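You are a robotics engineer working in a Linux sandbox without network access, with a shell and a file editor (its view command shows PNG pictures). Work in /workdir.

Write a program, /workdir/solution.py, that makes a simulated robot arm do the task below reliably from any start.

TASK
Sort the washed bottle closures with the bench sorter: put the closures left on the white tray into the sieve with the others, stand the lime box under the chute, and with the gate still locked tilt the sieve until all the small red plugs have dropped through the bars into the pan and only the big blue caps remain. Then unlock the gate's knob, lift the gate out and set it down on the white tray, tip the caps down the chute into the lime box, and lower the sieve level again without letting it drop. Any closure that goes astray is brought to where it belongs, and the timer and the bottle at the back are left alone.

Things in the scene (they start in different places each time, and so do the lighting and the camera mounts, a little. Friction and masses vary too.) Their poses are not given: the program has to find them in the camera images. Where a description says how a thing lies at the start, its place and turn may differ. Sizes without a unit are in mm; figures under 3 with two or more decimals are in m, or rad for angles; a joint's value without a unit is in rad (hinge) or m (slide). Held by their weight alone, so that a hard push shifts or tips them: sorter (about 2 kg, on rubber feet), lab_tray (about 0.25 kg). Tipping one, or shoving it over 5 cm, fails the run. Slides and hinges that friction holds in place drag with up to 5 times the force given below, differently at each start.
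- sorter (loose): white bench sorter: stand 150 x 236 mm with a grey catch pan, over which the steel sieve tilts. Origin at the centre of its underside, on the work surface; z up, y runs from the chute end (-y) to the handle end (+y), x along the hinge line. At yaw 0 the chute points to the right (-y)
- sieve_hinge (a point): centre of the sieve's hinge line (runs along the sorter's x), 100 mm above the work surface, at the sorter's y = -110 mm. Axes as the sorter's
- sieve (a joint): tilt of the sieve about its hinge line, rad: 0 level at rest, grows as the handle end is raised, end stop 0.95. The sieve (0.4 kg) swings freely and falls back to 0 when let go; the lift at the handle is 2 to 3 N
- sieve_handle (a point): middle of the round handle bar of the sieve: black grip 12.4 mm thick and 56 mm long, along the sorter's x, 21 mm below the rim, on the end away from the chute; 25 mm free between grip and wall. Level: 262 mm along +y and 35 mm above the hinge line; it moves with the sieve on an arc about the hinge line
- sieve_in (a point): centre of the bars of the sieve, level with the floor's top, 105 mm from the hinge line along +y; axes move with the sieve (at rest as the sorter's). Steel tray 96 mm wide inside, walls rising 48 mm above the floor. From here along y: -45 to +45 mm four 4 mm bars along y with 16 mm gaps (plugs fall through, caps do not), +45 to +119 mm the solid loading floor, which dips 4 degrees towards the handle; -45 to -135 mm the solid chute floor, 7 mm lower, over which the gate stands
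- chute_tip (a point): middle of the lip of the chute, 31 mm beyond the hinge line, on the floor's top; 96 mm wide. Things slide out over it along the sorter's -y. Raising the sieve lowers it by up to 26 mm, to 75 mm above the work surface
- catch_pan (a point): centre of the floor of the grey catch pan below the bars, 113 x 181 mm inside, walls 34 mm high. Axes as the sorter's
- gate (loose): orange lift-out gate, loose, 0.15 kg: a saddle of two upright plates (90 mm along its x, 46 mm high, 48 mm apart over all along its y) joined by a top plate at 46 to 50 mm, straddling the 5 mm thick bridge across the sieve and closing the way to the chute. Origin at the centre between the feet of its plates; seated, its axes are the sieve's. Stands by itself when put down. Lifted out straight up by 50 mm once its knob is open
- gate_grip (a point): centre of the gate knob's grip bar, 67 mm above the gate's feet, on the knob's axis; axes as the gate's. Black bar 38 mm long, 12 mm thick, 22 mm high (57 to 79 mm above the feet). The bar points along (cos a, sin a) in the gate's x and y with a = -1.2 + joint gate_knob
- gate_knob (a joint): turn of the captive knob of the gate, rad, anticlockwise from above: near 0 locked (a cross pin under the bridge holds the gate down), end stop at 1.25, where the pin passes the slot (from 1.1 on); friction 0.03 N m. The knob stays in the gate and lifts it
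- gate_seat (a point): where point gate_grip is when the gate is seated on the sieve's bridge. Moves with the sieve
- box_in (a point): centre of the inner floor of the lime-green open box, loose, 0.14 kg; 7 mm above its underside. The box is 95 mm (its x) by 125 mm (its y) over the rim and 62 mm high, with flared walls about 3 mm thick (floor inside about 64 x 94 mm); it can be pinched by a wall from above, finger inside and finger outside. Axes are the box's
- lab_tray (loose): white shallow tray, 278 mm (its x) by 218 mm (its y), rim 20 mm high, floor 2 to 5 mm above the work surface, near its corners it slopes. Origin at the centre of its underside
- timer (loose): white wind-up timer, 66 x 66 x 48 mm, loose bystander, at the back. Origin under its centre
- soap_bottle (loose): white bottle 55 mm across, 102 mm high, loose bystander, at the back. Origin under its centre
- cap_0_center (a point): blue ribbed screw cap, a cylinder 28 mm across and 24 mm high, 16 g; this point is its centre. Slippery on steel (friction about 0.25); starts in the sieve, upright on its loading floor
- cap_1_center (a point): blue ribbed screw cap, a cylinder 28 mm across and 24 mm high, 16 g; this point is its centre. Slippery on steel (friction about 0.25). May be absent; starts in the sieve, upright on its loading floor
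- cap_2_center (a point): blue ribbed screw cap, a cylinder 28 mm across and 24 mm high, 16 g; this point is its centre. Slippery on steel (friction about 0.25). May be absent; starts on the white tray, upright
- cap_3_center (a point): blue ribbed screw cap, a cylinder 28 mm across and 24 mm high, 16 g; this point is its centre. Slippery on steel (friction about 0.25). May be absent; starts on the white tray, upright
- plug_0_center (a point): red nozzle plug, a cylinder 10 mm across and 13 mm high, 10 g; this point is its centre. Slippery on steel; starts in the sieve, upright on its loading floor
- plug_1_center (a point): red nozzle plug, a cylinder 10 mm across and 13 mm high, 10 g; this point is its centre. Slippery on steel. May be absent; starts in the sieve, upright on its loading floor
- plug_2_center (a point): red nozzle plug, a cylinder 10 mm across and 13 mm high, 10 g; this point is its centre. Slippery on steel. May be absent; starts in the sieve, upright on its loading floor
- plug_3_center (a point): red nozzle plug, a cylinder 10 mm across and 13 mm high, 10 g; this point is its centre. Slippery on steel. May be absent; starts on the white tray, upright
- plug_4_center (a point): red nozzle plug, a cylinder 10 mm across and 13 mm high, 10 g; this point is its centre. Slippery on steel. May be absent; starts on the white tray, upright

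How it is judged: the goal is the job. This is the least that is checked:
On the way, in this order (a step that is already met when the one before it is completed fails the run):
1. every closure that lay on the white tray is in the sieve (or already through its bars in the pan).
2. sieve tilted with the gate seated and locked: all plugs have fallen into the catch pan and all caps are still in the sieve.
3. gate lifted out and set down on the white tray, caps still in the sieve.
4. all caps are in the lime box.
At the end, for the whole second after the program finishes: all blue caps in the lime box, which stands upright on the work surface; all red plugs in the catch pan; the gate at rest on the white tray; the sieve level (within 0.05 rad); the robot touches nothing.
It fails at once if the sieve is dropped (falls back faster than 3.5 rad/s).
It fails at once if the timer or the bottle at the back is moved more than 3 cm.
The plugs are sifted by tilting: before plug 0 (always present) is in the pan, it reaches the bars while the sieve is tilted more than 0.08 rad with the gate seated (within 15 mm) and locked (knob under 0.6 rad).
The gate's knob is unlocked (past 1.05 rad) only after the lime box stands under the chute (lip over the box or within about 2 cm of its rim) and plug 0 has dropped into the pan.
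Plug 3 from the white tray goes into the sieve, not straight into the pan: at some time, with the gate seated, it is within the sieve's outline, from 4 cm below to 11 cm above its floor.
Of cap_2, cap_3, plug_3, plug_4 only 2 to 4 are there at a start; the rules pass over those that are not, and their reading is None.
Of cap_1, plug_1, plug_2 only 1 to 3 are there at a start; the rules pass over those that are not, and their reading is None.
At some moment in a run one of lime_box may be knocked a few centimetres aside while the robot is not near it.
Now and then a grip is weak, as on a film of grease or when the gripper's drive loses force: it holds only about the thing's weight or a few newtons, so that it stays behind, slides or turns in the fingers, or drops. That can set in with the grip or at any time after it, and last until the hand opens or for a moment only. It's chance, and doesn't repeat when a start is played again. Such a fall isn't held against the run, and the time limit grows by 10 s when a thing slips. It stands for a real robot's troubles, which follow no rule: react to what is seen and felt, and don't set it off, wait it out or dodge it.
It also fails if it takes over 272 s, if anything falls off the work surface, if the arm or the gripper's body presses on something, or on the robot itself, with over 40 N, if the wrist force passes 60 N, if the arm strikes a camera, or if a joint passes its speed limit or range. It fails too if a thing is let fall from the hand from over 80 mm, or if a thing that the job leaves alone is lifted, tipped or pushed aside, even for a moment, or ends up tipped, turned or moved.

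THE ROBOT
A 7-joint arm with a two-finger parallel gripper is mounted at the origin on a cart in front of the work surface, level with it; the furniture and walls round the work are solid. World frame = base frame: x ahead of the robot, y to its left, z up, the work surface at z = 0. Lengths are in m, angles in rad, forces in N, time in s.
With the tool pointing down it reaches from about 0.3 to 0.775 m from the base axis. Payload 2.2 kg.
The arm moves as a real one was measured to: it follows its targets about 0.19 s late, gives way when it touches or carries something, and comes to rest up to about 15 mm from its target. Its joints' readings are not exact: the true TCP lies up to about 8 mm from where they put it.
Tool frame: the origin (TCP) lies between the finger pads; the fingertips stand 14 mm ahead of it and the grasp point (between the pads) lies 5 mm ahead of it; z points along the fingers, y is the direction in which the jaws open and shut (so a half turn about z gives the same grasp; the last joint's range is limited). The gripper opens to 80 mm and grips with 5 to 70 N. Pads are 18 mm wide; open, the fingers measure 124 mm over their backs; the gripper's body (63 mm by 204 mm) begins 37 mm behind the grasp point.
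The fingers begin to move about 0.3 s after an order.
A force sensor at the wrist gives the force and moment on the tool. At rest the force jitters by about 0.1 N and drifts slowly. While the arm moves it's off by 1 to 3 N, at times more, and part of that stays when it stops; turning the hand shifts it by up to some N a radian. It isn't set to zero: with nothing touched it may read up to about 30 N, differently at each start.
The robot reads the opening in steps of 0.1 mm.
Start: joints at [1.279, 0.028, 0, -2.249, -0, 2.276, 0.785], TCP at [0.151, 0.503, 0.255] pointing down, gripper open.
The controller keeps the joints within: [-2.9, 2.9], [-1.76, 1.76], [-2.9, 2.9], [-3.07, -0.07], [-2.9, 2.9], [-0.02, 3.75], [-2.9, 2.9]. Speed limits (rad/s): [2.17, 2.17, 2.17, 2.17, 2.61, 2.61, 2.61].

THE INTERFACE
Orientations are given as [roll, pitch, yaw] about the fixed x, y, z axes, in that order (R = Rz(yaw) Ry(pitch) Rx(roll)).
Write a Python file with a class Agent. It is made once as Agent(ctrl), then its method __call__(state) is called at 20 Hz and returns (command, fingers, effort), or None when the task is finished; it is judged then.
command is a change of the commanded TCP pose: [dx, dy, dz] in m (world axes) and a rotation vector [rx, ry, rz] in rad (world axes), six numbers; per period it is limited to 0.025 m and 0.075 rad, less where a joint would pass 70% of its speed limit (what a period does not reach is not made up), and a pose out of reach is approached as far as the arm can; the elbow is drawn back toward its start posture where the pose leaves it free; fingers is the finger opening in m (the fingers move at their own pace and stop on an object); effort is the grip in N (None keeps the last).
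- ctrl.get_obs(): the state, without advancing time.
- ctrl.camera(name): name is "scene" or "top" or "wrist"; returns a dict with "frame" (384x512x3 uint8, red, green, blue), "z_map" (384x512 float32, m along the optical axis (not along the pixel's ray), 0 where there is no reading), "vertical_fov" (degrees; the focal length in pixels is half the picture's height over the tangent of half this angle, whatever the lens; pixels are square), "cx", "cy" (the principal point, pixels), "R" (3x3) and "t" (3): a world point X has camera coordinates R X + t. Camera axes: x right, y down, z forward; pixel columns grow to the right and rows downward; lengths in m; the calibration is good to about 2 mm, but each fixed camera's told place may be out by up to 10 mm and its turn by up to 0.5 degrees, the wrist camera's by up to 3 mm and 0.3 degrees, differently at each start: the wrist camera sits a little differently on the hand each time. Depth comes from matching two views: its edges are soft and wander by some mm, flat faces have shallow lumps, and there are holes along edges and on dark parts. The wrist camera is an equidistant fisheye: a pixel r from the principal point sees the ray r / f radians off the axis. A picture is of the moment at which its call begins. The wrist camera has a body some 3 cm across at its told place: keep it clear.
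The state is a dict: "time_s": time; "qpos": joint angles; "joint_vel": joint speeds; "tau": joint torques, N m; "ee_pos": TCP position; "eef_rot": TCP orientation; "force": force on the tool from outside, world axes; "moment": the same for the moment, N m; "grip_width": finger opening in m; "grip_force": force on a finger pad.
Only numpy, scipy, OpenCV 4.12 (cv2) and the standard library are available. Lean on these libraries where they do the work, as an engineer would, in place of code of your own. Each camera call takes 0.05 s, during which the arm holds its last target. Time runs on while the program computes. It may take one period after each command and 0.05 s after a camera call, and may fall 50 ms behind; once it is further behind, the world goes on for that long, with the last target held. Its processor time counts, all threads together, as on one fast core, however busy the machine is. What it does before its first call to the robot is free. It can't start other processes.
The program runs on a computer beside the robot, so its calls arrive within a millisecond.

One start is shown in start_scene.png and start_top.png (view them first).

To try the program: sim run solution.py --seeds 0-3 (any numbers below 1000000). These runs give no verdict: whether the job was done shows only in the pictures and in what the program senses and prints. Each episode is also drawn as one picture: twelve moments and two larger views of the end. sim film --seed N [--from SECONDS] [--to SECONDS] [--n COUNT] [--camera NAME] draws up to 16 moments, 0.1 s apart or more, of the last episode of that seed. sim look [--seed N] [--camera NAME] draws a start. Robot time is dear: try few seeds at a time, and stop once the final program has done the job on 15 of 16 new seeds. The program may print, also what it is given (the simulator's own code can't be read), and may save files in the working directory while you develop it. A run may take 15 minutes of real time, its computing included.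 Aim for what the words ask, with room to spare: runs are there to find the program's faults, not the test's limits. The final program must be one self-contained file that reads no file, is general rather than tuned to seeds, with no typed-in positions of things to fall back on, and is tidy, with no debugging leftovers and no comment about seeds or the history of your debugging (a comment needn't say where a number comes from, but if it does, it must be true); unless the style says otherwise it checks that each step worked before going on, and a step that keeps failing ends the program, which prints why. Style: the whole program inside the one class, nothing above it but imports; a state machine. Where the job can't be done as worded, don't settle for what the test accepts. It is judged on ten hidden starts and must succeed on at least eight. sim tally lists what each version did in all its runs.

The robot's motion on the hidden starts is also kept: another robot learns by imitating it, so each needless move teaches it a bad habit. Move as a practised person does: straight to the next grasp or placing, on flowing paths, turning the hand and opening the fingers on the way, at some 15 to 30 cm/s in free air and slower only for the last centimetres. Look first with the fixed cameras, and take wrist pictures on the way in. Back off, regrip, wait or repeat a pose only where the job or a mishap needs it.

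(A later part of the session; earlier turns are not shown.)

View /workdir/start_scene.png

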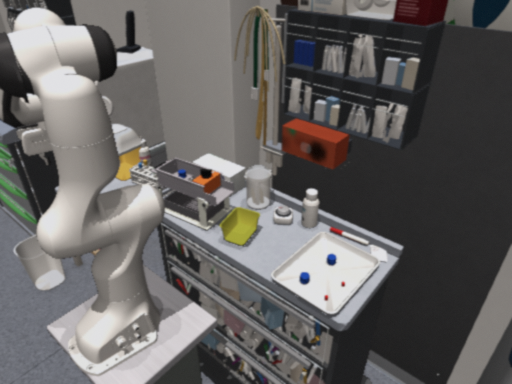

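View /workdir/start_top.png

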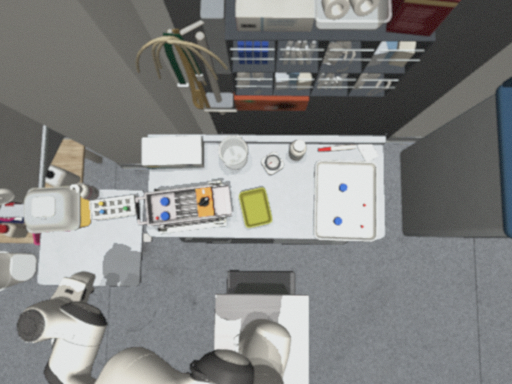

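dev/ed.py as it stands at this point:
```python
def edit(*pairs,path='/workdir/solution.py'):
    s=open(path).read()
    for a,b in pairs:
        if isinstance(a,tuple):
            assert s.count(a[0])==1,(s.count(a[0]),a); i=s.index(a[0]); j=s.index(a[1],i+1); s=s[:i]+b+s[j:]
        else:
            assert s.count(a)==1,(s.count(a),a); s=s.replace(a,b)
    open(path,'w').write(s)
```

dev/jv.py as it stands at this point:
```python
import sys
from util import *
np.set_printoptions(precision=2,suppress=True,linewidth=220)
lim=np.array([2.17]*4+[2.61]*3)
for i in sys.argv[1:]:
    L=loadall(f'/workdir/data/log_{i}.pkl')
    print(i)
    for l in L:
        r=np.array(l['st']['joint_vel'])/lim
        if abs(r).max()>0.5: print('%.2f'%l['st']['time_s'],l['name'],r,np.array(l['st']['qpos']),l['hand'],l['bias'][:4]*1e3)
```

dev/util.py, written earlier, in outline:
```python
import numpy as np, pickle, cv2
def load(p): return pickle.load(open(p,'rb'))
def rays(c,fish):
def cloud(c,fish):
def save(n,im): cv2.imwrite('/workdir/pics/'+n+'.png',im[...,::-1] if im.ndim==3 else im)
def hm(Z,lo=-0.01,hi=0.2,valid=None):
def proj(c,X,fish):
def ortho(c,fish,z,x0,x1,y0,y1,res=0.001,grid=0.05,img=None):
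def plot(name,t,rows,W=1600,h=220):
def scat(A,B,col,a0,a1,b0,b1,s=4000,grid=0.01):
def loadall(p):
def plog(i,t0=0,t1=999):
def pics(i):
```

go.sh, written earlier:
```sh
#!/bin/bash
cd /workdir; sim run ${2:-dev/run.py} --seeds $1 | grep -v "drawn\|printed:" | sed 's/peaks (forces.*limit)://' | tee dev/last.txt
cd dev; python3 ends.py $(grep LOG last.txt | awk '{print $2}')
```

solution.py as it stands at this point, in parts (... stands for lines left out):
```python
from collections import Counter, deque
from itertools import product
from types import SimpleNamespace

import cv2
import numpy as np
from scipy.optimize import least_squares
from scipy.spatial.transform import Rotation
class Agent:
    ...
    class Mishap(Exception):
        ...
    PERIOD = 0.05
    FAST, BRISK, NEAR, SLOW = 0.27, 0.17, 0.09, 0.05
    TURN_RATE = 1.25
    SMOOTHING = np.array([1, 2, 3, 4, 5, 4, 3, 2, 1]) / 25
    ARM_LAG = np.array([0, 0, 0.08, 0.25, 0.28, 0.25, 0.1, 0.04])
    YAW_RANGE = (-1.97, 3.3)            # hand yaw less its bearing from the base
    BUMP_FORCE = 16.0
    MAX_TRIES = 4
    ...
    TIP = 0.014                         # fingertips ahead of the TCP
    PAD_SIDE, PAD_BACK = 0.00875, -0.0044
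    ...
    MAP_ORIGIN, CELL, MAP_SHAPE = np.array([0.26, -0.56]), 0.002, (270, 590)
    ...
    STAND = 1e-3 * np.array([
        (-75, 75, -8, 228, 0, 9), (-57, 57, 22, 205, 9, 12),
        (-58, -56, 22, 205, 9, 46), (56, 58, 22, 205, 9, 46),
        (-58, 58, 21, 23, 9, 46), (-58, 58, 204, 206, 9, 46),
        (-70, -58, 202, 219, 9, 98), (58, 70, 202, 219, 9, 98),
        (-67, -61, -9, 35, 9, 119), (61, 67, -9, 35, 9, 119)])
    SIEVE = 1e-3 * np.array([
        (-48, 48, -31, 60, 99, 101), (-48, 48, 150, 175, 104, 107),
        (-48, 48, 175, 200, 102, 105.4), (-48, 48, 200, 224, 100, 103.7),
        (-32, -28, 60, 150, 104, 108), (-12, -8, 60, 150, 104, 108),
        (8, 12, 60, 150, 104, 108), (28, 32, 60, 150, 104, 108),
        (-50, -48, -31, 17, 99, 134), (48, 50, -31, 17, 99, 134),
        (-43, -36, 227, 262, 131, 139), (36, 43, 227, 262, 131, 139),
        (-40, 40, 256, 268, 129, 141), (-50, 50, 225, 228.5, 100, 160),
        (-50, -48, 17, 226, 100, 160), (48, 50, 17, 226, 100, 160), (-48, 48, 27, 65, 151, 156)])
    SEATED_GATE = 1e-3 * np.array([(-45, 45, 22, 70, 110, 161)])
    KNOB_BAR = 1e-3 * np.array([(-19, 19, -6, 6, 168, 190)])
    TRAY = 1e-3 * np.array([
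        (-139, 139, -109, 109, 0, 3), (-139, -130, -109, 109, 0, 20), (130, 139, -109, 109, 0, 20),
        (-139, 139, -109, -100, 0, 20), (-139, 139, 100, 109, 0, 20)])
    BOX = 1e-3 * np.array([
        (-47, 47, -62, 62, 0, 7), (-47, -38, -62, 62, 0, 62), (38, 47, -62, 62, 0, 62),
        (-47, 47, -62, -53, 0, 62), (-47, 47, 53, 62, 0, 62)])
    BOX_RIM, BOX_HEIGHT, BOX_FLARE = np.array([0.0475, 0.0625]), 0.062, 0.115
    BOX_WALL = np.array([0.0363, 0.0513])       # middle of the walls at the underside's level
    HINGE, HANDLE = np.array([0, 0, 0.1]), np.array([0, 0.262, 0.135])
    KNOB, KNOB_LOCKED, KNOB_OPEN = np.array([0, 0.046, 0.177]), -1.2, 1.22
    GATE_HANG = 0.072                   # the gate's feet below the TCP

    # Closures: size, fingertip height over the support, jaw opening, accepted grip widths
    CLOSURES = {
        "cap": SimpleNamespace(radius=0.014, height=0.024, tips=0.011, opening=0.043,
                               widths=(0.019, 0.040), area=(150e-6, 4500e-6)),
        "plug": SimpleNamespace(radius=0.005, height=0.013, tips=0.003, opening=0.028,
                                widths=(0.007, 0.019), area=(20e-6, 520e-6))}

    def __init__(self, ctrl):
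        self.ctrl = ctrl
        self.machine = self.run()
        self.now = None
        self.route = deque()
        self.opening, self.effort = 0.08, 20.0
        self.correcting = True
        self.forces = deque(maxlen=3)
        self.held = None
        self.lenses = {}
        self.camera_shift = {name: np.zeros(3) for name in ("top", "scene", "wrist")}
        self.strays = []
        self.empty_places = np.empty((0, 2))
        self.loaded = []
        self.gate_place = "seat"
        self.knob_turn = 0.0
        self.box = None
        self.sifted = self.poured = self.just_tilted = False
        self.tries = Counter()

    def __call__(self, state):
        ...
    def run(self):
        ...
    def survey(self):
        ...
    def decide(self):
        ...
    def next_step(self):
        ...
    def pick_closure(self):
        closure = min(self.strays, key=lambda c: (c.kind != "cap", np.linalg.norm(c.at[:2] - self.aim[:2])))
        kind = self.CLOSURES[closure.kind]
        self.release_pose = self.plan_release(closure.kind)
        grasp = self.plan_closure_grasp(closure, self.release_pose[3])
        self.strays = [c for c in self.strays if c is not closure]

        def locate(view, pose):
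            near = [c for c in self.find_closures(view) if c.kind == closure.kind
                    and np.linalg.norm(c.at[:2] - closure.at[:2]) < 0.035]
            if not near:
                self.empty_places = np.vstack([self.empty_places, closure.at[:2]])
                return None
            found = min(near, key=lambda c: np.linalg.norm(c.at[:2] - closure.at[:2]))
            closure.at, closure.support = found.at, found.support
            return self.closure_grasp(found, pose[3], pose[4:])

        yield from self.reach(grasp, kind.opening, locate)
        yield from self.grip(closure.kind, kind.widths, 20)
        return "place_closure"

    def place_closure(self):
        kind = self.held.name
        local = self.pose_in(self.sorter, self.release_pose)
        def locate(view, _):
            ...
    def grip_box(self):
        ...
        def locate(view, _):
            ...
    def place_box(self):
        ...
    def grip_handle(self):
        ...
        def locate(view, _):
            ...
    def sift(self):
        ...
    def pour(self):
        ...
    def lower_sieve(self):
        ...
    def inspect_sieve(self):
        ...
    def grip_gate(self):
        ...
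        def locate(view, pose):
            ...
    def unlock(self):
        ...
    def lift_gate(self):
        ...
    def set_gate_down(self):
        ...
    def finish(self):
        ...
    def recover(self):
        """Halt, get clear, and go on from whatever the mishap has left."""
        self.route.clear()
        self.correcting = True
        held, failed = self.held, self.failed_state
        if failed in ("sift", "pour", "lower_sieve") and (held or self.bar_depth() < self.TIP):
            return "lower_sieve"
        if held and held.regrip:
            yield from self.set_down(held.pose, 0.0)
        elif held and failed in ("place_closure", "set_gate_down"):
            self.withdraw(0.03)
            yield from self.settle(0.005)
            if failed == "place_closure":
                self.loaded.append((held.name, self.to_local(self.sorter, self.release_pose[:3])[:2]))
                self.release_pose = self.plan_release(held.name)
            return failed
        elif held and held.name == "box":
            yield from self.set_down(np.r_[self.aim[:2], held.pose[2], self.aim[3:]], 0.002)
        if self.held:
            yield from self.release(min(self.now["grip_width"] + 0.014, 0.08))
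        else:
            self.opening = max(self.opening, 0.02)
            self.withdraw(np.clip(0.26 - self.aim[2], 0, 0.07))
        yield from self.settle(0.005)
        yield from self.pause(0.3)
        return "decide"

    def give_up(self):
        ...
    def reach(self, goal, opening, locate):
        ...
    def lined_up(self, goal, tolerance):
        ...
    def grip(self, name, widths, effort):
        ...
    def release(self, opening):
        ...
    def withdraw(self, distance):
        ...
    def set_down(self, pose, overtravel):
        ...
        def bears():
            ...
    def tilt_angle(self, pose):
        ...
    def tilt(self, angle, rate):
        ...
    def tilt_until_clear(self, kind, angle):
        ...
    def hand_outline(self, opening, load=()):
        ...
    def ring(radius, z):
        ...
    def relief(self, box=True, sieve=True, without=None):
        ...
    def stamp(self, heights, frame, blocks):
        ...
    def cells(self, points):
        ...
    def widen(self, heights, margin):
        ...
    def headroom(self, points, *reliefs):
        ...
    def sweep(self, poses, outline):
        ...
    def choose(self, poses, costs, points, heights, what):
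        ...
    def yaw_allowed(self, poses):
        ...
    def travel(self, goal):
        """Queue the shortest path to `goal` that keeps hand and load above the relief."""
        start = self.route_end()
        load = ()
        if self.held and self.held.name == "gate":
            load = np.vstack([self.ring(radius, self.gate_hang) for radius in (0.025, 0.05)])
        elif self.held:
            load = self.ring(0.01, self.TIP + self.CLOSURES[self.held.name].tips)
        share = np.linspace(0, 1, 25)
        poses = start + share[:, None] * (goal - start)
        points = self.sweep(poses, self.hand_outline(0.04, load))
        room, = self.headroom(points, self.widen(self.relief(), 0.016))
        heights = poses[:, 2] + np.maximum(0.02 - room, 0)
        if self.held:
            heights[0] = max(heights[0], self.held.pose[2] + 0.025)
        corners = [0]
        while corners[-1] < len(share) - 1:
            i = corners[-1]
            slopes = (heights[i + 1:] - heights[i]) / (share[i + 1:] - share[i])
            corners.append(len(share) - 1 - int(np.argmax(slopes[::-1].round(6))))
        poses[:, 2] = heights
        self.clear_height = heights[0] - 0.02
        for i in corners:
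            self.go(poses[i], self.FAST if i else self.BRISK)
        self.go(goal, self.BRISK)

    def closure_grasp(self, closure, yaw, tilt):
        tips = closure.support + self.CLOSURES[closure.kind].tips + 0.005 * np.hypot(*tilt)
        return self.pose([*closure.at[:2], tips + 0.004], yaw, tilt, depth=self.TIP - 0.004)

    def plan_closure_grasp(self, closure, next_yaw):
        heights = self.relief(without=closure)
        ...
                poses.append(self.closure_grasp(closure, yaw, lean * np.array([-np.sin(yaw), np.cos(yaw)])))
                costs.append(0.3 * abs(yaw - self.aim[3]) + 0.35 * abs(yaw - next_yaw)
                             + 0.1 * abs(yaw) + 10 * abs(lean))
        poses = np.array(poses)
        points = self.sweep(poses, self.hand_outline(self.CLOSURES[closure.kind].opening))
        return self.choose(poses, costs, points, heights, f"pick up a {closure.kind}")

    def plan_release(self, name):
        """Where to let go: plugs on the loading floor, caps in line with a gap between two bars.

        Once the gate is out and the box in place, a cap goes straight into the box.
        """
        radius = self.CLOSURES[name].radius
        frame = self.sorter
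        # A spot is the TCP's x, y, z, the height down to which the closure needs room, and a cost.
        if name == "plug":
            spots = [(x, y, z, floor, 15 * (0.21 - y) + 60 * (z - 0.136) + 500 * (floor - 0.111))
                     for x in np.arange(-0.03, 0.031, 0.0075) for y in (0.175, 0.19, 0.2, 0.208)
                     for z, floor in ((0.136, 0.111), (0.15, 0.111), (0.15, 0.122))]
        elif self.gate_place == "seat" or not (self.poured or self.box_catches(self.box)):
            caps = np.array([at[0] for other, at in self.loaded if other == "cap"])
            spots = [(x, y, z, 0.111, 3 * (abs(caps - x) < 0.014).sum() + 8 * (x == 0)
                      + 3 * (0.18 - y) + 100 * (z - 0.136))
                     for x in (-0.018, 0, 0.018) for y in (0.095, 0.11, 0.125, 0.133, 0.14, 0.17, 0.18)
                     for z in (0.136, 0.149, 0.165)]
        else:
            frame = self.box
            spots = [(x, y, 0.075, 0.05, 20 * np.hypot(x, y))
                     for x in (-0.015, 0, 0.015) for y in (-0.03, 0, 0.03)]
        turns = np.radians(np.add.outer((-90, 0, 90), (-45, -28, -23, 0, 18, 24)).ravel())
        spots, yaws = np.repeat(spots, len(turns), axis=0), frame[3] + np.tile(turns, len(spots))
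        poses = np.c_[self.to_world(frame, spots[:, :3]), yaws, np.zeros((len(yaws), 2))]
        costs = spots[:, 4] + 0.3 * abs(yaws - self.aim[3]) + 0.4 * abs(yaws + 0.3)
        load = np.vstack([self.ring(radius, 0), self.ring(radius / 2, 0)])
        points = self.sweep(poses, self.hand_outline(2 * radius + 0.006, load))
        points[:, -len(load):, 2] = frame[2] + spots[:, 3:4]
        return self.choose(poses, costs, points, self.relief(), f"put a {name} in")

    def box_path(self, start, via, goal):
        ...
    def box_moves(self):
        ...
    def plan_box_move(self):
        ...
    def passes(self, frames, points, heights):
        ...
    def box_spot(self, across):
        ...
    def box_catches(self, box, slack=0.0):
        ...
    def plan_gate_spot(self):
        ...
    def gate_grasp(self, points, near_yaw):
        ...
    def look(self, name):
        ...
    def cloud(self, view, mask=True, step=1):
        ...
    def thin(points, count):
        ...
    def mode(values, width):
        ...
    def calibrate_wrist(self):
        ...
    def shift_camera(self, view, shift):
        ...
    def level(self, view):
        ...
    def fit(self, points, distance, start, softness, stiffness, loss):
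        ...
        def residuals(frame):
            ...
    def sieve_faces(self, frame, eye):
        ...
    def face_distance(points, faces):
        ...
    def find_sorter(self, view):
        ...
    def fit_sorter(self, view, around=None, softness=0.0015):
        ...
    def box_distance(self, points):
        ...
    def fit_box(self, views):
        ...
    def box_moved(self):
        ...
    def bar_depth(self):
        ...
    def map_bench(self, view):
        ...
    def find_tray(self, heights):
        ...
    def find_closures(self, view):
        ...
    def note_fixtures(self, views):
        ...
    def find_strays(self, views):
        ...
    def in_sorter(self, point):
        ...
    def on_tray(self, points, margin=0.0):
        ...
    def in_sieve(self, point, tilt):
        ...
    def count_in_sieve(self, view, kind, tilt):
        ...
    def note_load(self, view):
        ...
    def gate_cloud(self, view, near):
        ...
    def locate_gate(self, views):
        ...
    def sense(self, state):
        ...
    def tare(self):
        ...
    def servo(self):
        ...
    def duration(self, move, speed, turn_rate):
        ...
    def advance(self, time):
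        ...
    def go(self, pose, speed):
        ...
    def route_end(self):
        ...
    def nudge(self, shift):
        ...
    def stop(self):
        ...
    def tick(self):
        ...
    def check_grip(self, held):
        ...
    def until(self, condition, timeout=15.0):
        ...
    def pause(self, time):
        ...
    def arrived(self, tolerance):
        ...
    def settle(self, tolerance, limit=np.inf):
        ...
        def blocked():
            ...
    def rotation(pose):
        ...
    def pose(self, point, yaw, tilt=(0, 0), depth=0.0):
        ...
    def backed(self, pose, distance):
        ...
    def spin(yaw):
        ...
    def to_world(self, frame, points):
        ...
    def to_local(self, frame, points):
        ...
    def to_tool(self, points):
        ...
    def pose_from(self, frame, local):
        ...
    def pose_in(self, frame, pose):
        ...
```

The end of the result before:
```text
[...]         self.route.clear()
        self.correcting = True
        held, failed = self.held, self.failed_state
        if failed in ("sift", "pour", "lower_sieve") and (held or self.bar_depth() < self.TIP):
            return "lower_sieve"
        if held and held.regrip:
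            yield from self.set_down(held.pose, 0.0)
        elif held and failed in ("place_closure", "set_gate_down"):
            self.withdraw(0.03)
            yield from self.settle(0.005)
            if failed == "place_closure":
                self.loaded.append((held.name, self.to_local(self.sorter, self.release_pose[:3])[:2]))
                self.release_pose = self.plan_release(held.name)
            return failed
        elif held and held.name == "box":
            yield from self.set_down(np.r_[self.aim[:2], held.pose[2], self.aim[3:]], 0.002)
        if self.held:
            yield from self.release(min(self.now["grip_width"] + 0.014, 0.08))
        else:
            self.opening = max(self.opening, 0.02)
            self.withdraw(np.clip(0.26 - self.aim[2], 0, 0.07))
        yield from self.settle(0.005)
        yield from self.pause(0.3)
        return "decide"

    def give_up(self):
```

```bash
cd /workdir/dev; python3 - <<'E'
from ed import edit
edit(("self.set_down(held.pose, 0.0)","self.set_down(np.r_[held.pose[:3], self.aim[3:]], 0.0)"))
E
cat > mkfault.py <<'E'
import sys
s=open('/workdir/dev/run.py').read()
s+='''
Logged=Agent
class Agent(Logged):
    FAULTS=%s
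    def __call__(s,st):
        r=super().__call__(st)
        if r is None: return r
        t=st['time_s']
        for name,n,delay in s.FAULTS:
            starts=[float(x.split('@')[1]) for x in s.seq if x.startswith(name+'@')]
            if len(starts)>n and delay<=t-starts[n]<delay+0.35:
                if t-starts[n]<delay+0.05: s.w0=st['grip_width']; print('INJECT',name,round(t,2),s.hand[:3].round(3))
                r=(r[0],s.w0+0.008,r[2])
        return r
'''%sys.argv[2]
open('/workdir/dev/'+sys.argv[1]+'.py','w').write(s)
E
python3 mkfault.py f1 "[('place_closure',0,0.7),('set_gate_down',0,0.5)]"; ./go.sh 14-15 dev/f1.py
```

```text
seed 14: ran (83.35 s)
   {'wrist_N': 12.98, 'joint_speed': 0.72}
    LOG 28375_2444
    INJECT place_closure 7.7 [ 0.385 -0.235  0.052]
    8.7 s, place_closure: the cap slipped out of the fingers
    INJECT set_gate_down 69.0 [0.46  0.061 0.258]
    INJECT set_gate_down 69.05 [0.461 0.048 0.257]
    69.9 s, set_gate_down: the gate slipped out of the fingers
    73.5 s, grip_gate: the hand does not get there
    76.3 s, grip_gate: the hand does not get there
    79.2 s, grip_gate: the hand does not get there
    82.0 s, grip_gate: the hand does not get there
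    Stopped: grip_gate keeps failing (the hand does not get there).
    survey@0.0 pick_closure@2.6 place_closure@7.0 recover@8.7 pick_closure@10.1 place_closure@15.0 pick_closure@19.1 place_closure@23.8 pick_closure@28.2 place_closure@32.1 pick_closure@36.5 place_closure@40.9 grip_box@45.5 place_box@49.3 grip_handle@53.1 sift@57.3 lower_sieve@60.1 inspect_sieve@62.4 grip_gate@63.6 unlock@65.8 lift_gate@67.5 set_gate_down@68.5 recover@69.9 grip_gate@71.8 recover@73.5 grip_gate@75.1 recover@76.3 grip_gate@78.0 recover@79.2 grip_gate@80.8 give_up@82.0
seed 15: ran (97.25 s, 0.05 s of it while the program computed)
   {'wrist_N': 9.61, 'joint_speed': 0.53}
    LOG 28375_2445
    INJECT place_closure 7.0 [ 0.475 -0.241  0.056]
    8.0 s, place_closure: the cap slipped out of the fingers
    Still in the sieve: plug.
    INJECT set_gate_down 67.9 [0.462 0.115 0.259]
    INJECT set_gate_down 67.95 [0.464 0.104 0.258]
    68.8 s, set_gate_down: the gate slipped out of the fingers
    Done: the sieve is empty and level, the gate is on the tray, and no closure is seen astray.
    survey@0.0 pick_closure@2.5 place_closure@6.3 recover@8.0 pick_closure@9.4 place_closure@12.7 pick_closure@16.7 place_closure@21.1 pick_closure@25.4 place_closure@29.8 grip_box@34.6 place_box@38.6 grip_handle@42.3 sift@46.5 lower_sieve@49.2 inspect_sieve@51.5 grip_handle@52.7 sift@55.6 lower_sieve@59.0 inspect_sieve@61.5 grip_gate@62.6 unlock@64.9 lift_gate@66.4 set_gate_down@67.4 recover@68.8 grip_gate@70.5 set_gate_down@74.5 grip_box@78.4 place_box@82.0 grip_handle@85.1 pour@89.2 lower_sieve@91.9 inspect_sieve@94.1 finish@95.0
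2 run
```

View /workdir/pics/e.png

```bash
cd /workdir/dev; python3 jv.py 28375_2444 | cut -c1-200; python3 -c "
from util import *
sheet('28375_2444',69,76,'wrist',1,8)"
```

View /workdir/pics/w.png

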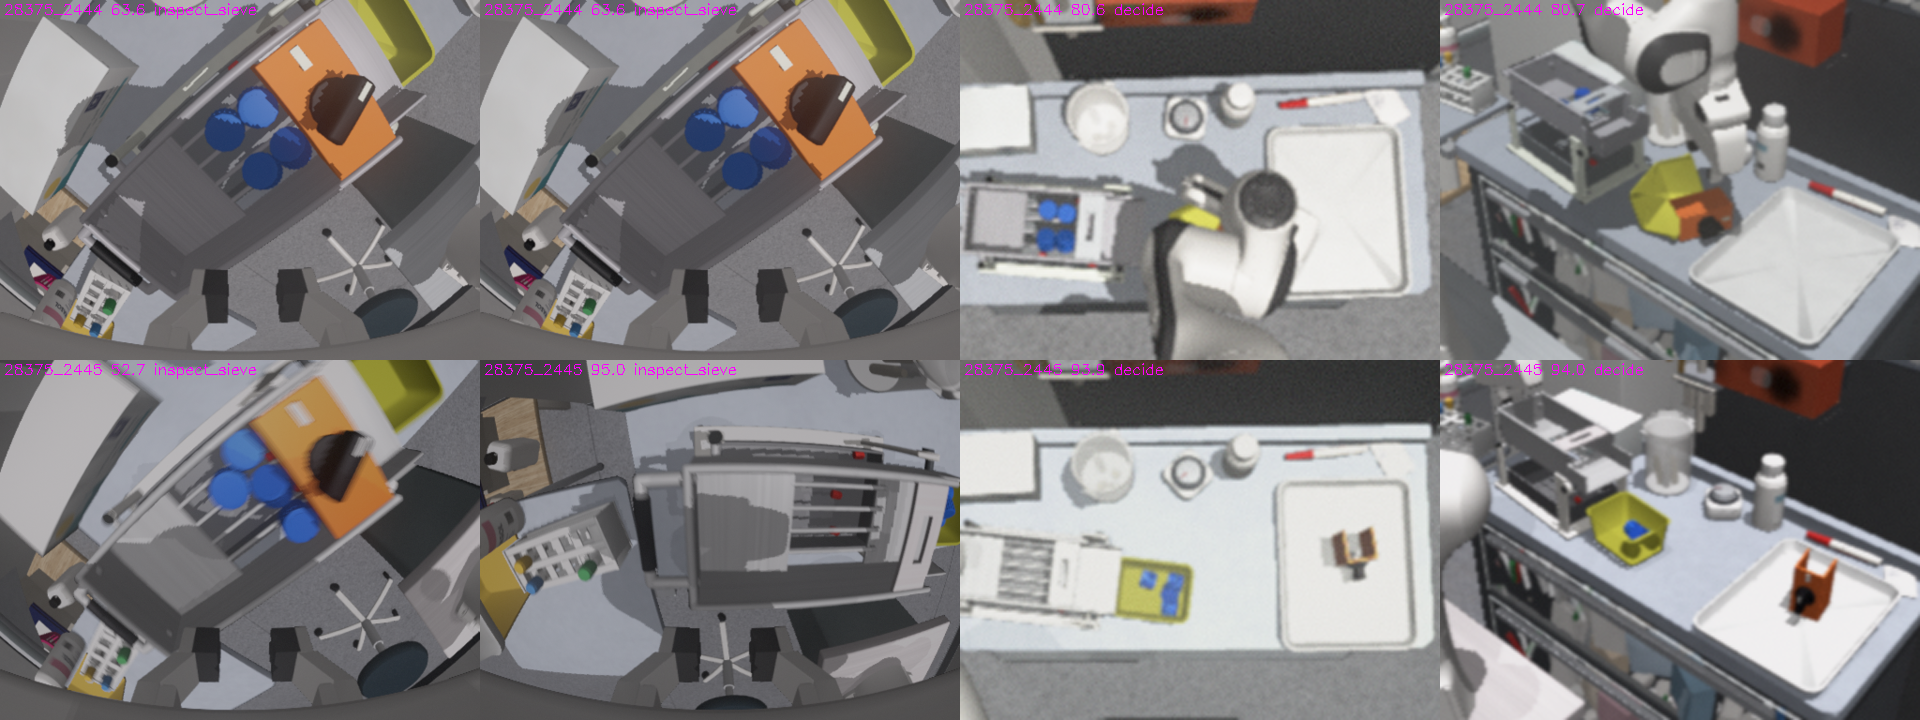

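```text
28375_2444
10.75 pick_closure [-0.    0.06 -0.22 -0.27  0.24  0.36 -0.51] [ 0.   -0.18 -0.05 -2.7   0.14  2.61  0.24] [ 0.42 -0.02  0.2   0.38  0.07 -0.1 ] [-7.57  6.58  5.57  2.47]
10.80 pick_closure [ 0.01  0.08 -0.22 -0.24  0.3   0.35 -0.56] [ 0.01 -0.17 -0.08 -2.72  0.17  2.66  0.17] [ 0.42 -0.03  0.19  0.39  0.09 -0.12] [-7.14  6.99  5.59  3.76]
10.85 pick_closure [ 0.04  0.1  -0.24 -0.2   0.37  0.32 -0.62] [ 0.01 -0.16 -0.1  -2.75  0.22  2.71  0.09] [ 0.41 -0.03  0.18  0.4   0.1  -0.14] [-6.54  7.42  5.58  5.12]
10.90 pick_closure [ 0.08  0.12 -0.25 -0.15  0.44  0.28 -0.66] [ 0.01 -0.15 -0.13 -2.77  0.27  2.75  0.01] [ 0.41 -0.04  0.17  0.42  0.11 -0.15] [-5.89  7.8   5.47  6.61]
10.95 pick_closure [ 0.11  0.14 -0.24 -0.1   0.5   0.24 -0.68] [ 0.03 -0.13 -0.16 -2.78  0.33  2.78 -0.08] [ 0.4  -0.05  0.17  0.43  0.12 -0.16] [-5.24  8.01  5.18  8.31]
11.00 pick_closure [ 0.13  0.15 -0.22 -0.06  0.54  0.19 -0.69] [ 0.04 -0.12 -0.18 -2.79  0.4   2.81 -0.17] [ 0.4  -0.06  0.16  0.44  0.13 -0.18] [-4.59  7.93  4.61 10.31]
11.10 pick_closure [ 0.11  0.15 -0.15  0.    0.5   0.11 -0.61] [ 0.07 -0.09 -0.22 -2.79  0.55  2.84 -0.35] [ 0.4  -0.07  0.15  0.46  0.14 -0.2 ] [-4.07  7.28  3.96 13.03]
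11.20 pick_closure [ 0.07  0.12 -0.07  0.02  0.48  0.06 -0.52] [ 0.09 -0.06 -0.24 -2.79  0.66  2.87 -0.48] [ 0.39 -0.08  0.14  0.48  0.15 -0.21] [-3.54  5.98  2.66 19.53]
11.25 pick_closure [ 0.06  0.12 -0.05  0.03  0.54  0.05 -0.58] [ 0.09 -0.04 -0.25 -2.79  0.73  2.87 -0.55] [ 0.39 -0.08  0.13  0.48  0.16 -0.22] [-3.55  5.33  2.01 22.78]
11.30 pick_closure [ 0.03  0.13 -0.03  0.05  0.58  0.02 -0.63] [ 0.1  -0.03 -0.26 -2.79  0.8   2.88 -0.63] [ 0.39 -0.08  0.13  0.49  0.16 -0.22] [-3.74  4.68  1.36 26.03]
11.35 pick_closure [-0.    0.15 -0.01  0.07  0.6   0.01 -0.65] [ 0.1  -0.01 -0.26 -2.78  0.88  2.88 -0.71] [ 0.39 -0.09  0.12  0.5   0.17 -0.23] [-4.06  4.03  0.71 29.28]
11.40 pick_closure [-0.01  0.16  0.    0.08  0.58  0.01 -0.64] [ 0.1   0.   -0.26 -2.77  0.96  2.88 -0.8 ] [ 0.39 -0.09  0.12  0.51  0.18 -0.24] [-4.47  3.38  0.06 32.53]
11.45 pick_closure [-0.01  0.17  0.    0.09  0.51  0.01 -0.57] [ 0.1   0.02 -0.26 -2.76  1.03  2.88 -0.88] [ 0.38 -0.09  0.12  0.51  0.18 -0.25] [-4.9   2.73 -0.59 35.78]
15.90 place_closure [ 0.04 -0.29  0.   -0.17 -0.46 -0.    0.53] [-0.16  0.15 -0.05 -2.64  1.22  2.88 -1.15] [ 0.41 -0.12  0.1   0.55  0.18 -0.3 ] [-6.79  2.64  7.34 -6.31]
15.95 place_closure [ 0.06 -0.28  0.02 -0.16 -0.49 -0.    0.59] [-0.15  0.12 -0.05 -2.66  1.16  2.88 -1.08] [ 0.41 -0.12  0.1   0.54  0.18 -0.29] [-7.44  3.1   7.47 -5.72]
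16.00 place_closure [ 0.07 -0.27  0.05 -0.15 -0.5  -0.    0.64] [-0.15  0.09 -0.05 -2.68  1.09  2.88 -1.  ] [ 0.41 -0.11  0.11  0.54  0.18 -0.29] [-8.09  3.52  7.47 -5.1 ]
16.05 place_closure [ 0.08 -0.25  0.08 -0.14 -0.51 -0.    0.68] [-0.14  0.06 -0.04 -2.7   1.03  2.88 -0.91] [ 0.41 -0.1   0.12  0.53  0.17 -0.28] [-8.74  3.84  7.39 -4.65]
16.10 place_closure [ 0.08 -0.23  0.11 -0.12 -0.52 -0.    0.7 ] [-0.13  0.03 -0.03 -2.71  0.96  2.88 -0.83] [ 0.41 -0.09  0.13  0.53  0.17 -0.27] [-9.39  4.02  7.28 -4.52]
16.15 place_closure [ 0.06 -0.21  0.14 -0.11 -0.52 -0.    0.71] [-0.12  0.01 -0.02 -2.72  0.89  2.88 -0.73] [ 0.41 -0.08  0.13  0.53  0.17 -0.27] [-10.04   4.04   7.19  -4.81]
16.20 place_closure [ 0.04 -0.19  0.16 -0.09 -0.53 -0.    0.72] [-0.12 -0.01 -0.   -2.73  0.82  2.88 -0.64] [ 0.42 -0.07  0.14  0.52  0.16 -0.26] [-10.69   3.91   7.16  -5.49]
16.25 place_closure [ 0.   -0.18  0.18 -0.07 -0.52 -0.04  0.72] [-0.11 -0.03  0.01 -2.74  0.76  2.88 -0.55] [ 0.42 -0.06  0.15  0.52  0.16 -0.25] [-11.34   3.65   7.2   -6.49]
16.30 place_closure [ 0.   -0.17  0.18 -0.04 -0.51 -0.08  0.71] [-0.11 -0.05  0.03 -2.75  0.69  2.87 -0.45] [ 0.42 -0.05  0.15  0.51  0.15 -0.24] [-11.97   3.23   7.34  -7.71]
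16.35 place_closure [-0.   -0.17  0.18 -0.01 -0.48 -0.12  0.69] [-0.11 -0.07  0.05 -2.75  0.62  2.86 -0.36] [ 0.42 -0.04  0.16  0.5   0.15 -0.23] [-12.5    2.62   7.56  -9.05]
16.40 place_closure [-0.02 -0.17  0.19  0.   -0.44 -0.15  0.65] [-0.12 -0.09  0.07 -2.75  0.56  2.84 -0.27] [ 0.42 -0.03  0.16  0.49  0.15 -0.22] [-12.92   1.97   7.83 -10.44]
16.45 place_closure [-0.03 -0.18  0.19  0.01 -0.4  -0.17  0.61] [-0.12 -0.1   0.09 -2.75  0.51  2.82 -0.19] [ 0.42 -0.02  0.17  0.49  0.14 -0.21] [-13.13   1.32   8.15 -11.78]
16.50 place_closure [-0.03 -0.18  0.19  0.03 -0.36 -0.2   0.57] [-0.12 -0.12  0.12 -2.75  0.46  2.79 -0.12] [ 0.42 -0.01  0.18  0.48  0.14 -0.2 ] [-13.06   0.67   8.5  -13.02]
16.55 place_closure [-0.03 -0.17  0.19  0.06 -0.32 -0.22  0.53] [-0.12 -0.14  0.14 -2.74  0.41  2.77 -0.04] [ 0.43 -0.    0.18  0.47  0.13 -0.19] [-12.74   0.02   8.84 -14.11]
```

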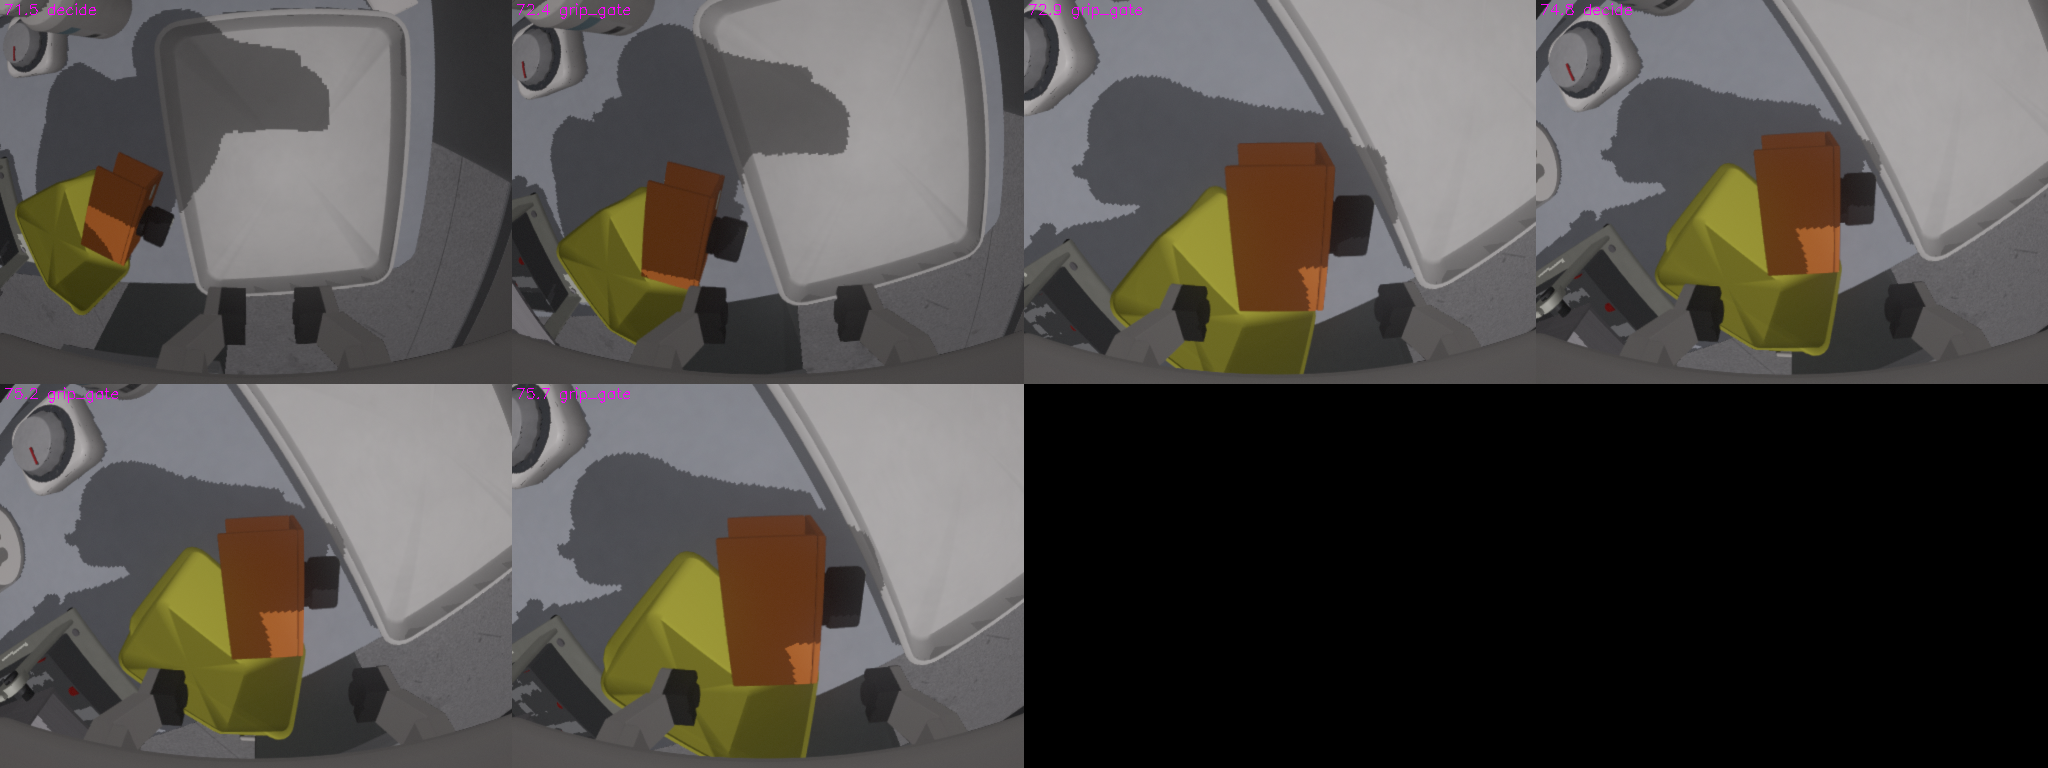

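```bash
cd /workdir/dev; python3 mkfault.py f2 "[('place_closure',0,1.15),('place_closure',2,1.0)]"; ./go.sh 16-17 dev/f2.py
```

View /workdir/pics/e.png

```text
seed 16: ran (12.75 s, 0.05 s of it while the program computed)
   {'wrist_N': 4.6, 'joint_speed': 0.28}
    LOG 28824_2546
    INJECT place_closure 7.15 [ 0.424 -0.189  0.117]
    8.1 s, place_closure: the cap slipped out of the fingers
    9.5 s, pick_closure: no room for the hand to pick up a cap
    10.2 s, pick_closure: no room for the hand to pick up a cap
    10.8 s, pick_closure: no room for the hand to pick up a cap
    11.4 s, pick_closure: no room for the hand to pick up a cap
    Stopped: pick_closure keeps failing (no room for the hand to pick up a cap).
    survey@0.0 pick_closure@2.6 place_closure@6.0 recover@8.1 pick_closure@9.5 recover@9.5 pick_closure@10.2 recover@10.2 pick_closure@10.8 recover@10.8 pick_closure@11.4 give_up@11.4
seed 17: ran (13.35 s, 0.05 s of it while the program computed)
   {'wrist_N': 3.1, 'joint_speed': 0.34}
    LOG 28824_2547
    INJECT place_closure 6.95 [ 0.475 -0.133  0.138]
    7.9 s, place_closure: the cap slipped out of the fingers
    9.6 s, pick_closure: no room for the hand to pick up a cap
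    10.8 s, pick_closure: no room for the hand to pick up a cap
    11.4 s, pick_closure: no room for the hand to pick up a cap
    12.1 s, pick_closure: no room for the hand to pick up a cap
    Stopped: pick_closure keeps failing (no room for the hand to pick up a cap).
    survey@0.0 pick_closure@2.7 place_closure@5.8 recover@7.9 pick_closure@9.6 recover@9.6 pick_closure@10.8 recover@10.8 pick_closure@11.4 recover@11.4 pick_closure@12.1 give_up@12.1
2 run
```

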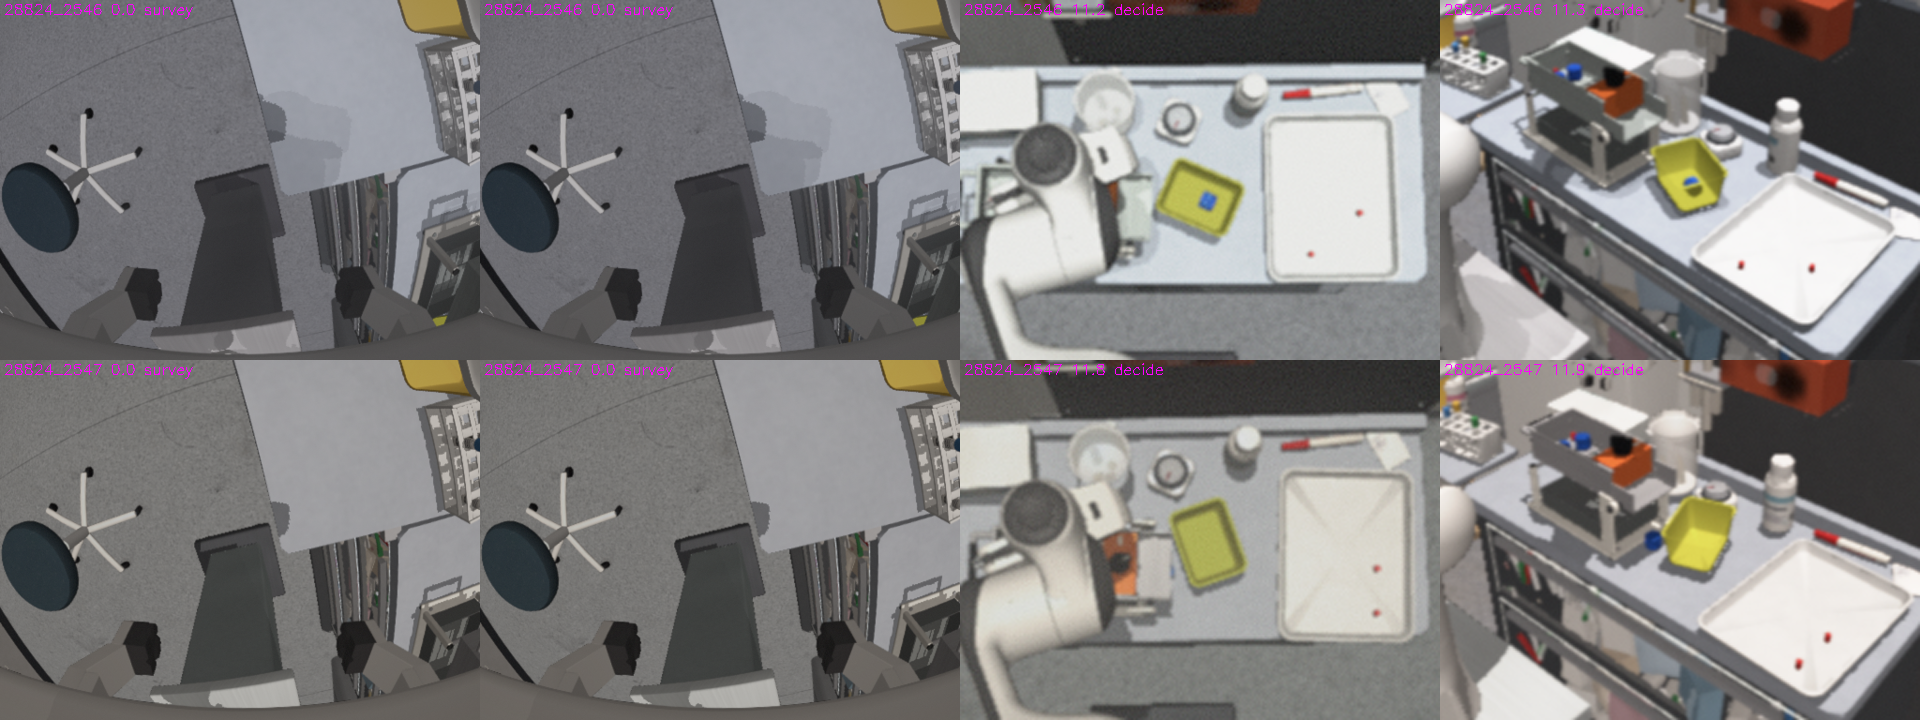

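```bash
cd /workdir/dev; python3 - <<'E'
from ed import edit
edit(
(("    # Closures: size,","    def __init__"),'''    # Closures: size, accepted grip widths and blob areas, and the grips as
    # (jaw opening, fingertip height over the support), the roomy one first
    CLOSURES = {
        "cap": SimpleNamespace(radius=0.014, height=0.024, widths=(0.019, 0.040), area=(150e-6, 4500e-6),
                               grips=((0.043, 0.011), (0.034, 0.015))),
        "plug": SimpleNamespace(radius=0.005, height=0.013, widths=(0.007, 0.019), area=(20e-6, 520e-6),
                                grips=((0.028, 0.003), (0.019, 0.004)))}

'''),
("""        (-47, 47, -62, 62, 0, 7), (-47, -38, -62, 62, 0, 62), (38, 47, -62, 62, 0, 62),
        (-47, 47, -62, -53, 0, 62), (-47, 47, 53, 62, 0, 62)])""",
"""        (-47, 47, -62, 62, 0, 7), (-47, -42, -62, 62, 0, 62), (42, 47, -62, 62, 0, 62),
        (-47, 47, -62, -57, 0, 62), (-47, 47, 57, 62, 0, 62)])"""),
("""        kind = self.CLOSURES[closure.kind]
        self.release_pose = self.plan_release(closure.kind)
        grasp = self.plan_closure_grasp(closure, self.release_pose[3])
""","""        self.release_pose = self.plan_release(closure.kind)
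        grasp, opening, tips = self.plan_closure_grasp(closure, self.release_pose[3])
"""),
("return self.closure_grasp(found, pose[3], pose[4:])","return self.closure_grasp(found, tips, pose[3], pose[4:])"),
("""        yield from self.reach(grasp, kind.opening, locate)
        yield from self.grip(closure.kind, kind.widths, 20)""","""        yield from self.reach(grasp, opening, locate)
        yield from self.grip(closure.kind, self.CLOSURES[closure.kind].widths, 20)"""),
("load = self.ring(0.01, self.TIP + self.CLOSURES[self.held.name].tips)","load = self.ring(0.01, self.TIP + self.CLOSURES[self.held.name].height / 2)"),
(("    def closure_grasp","    def plan_release"),'''    def closure_grasp(self, closure, tips, yaw, tilt):
        height = closure.support + tips + 0.005 * np.hypot(*tilt)
        return self.pose([*closure.at[:2], height + 0.004], yaw, tilt, depth=self.TIP - 0.004)

    def plan_closure_grasp(self, closure, next_yaw):
        """Pose, jaw opening and fingertip height; the hand leans or opens less only if it must."""
        heights = self.relief(without=closure)
        floor = heights[tuple(self.cells(closure.at))]
        closure.support = floor if floor < closure.at[2] + 0.008 else self.sorter[2]
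        yaws = next_yaw + np.radians(np.arange(-270, 271, 15))
        ways = list(product(yaws, (0, -0.35, 0.35, -0.7)))
        costs = [0.3 * abs(yaw - self.aim[3]) + 0.35 * abs(yaw - next_yaw) + 0.1 * abs(yaw) + 10 * abs(lean)
                 for yaw, lean in ways]
        for opening, tips in self.CLOSURES[closure.kind].grips:
            poses = np.array([self.closure_grasp(closure, tips, yaw, lean * self.spin(yaw)[:2, 1])
                              for yaw, lean in ways])
            points = self.sweep(poses, self.hand_outline(opening))
            with suppress(self.Mishap):
                return self.choose(poses, costs, points, heights, "grip"), opening, tips
        raise self.Mishap(f"no room for the hand to pick up a {closure.kind}")

'''),
("from itertools import","from contextlib import suppress\nfrom itertools import"),
)
E
python3 mkfault.py f2 "[('place_closure',0,1.15)]"; ./go.sh 16 dev/f2.py
```

View /workdir/pics/e.png

```text
seed 16: ran (18.31 s, 0.06 s of it while the program computed)
   {'wrist_N': 9.31, 'joint_speed': 0.28}
    LOG 28955_2613
    INJECT place_closure 7.26 [ 0.426 -0.167  0.129]
    8.2 s, place_closure: the cap slipped out of the fingers
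    12.2 s, pick_closure: the hand does not get there
    13.9 s, pick_closure: no room for the hand to pick up a cap
    15.5 s, pick_closure: no room for the hand to pick up a cap
    17.0 s, pick_closure: no room for the hand to pick up a cap
    Stopped: pick_closure keeps failing (no room for the hand to pick up a cap).
    survey@0.0 pick_closure@2.6 place_closure@6.1 recover@8.2 pick_closure@9.8 recover@12.2 pick_closure@13.9 recover@13.9 pick_closure@15.5 recover@15.5 pick_closure@17.0 give_up@17.0
1 run
```

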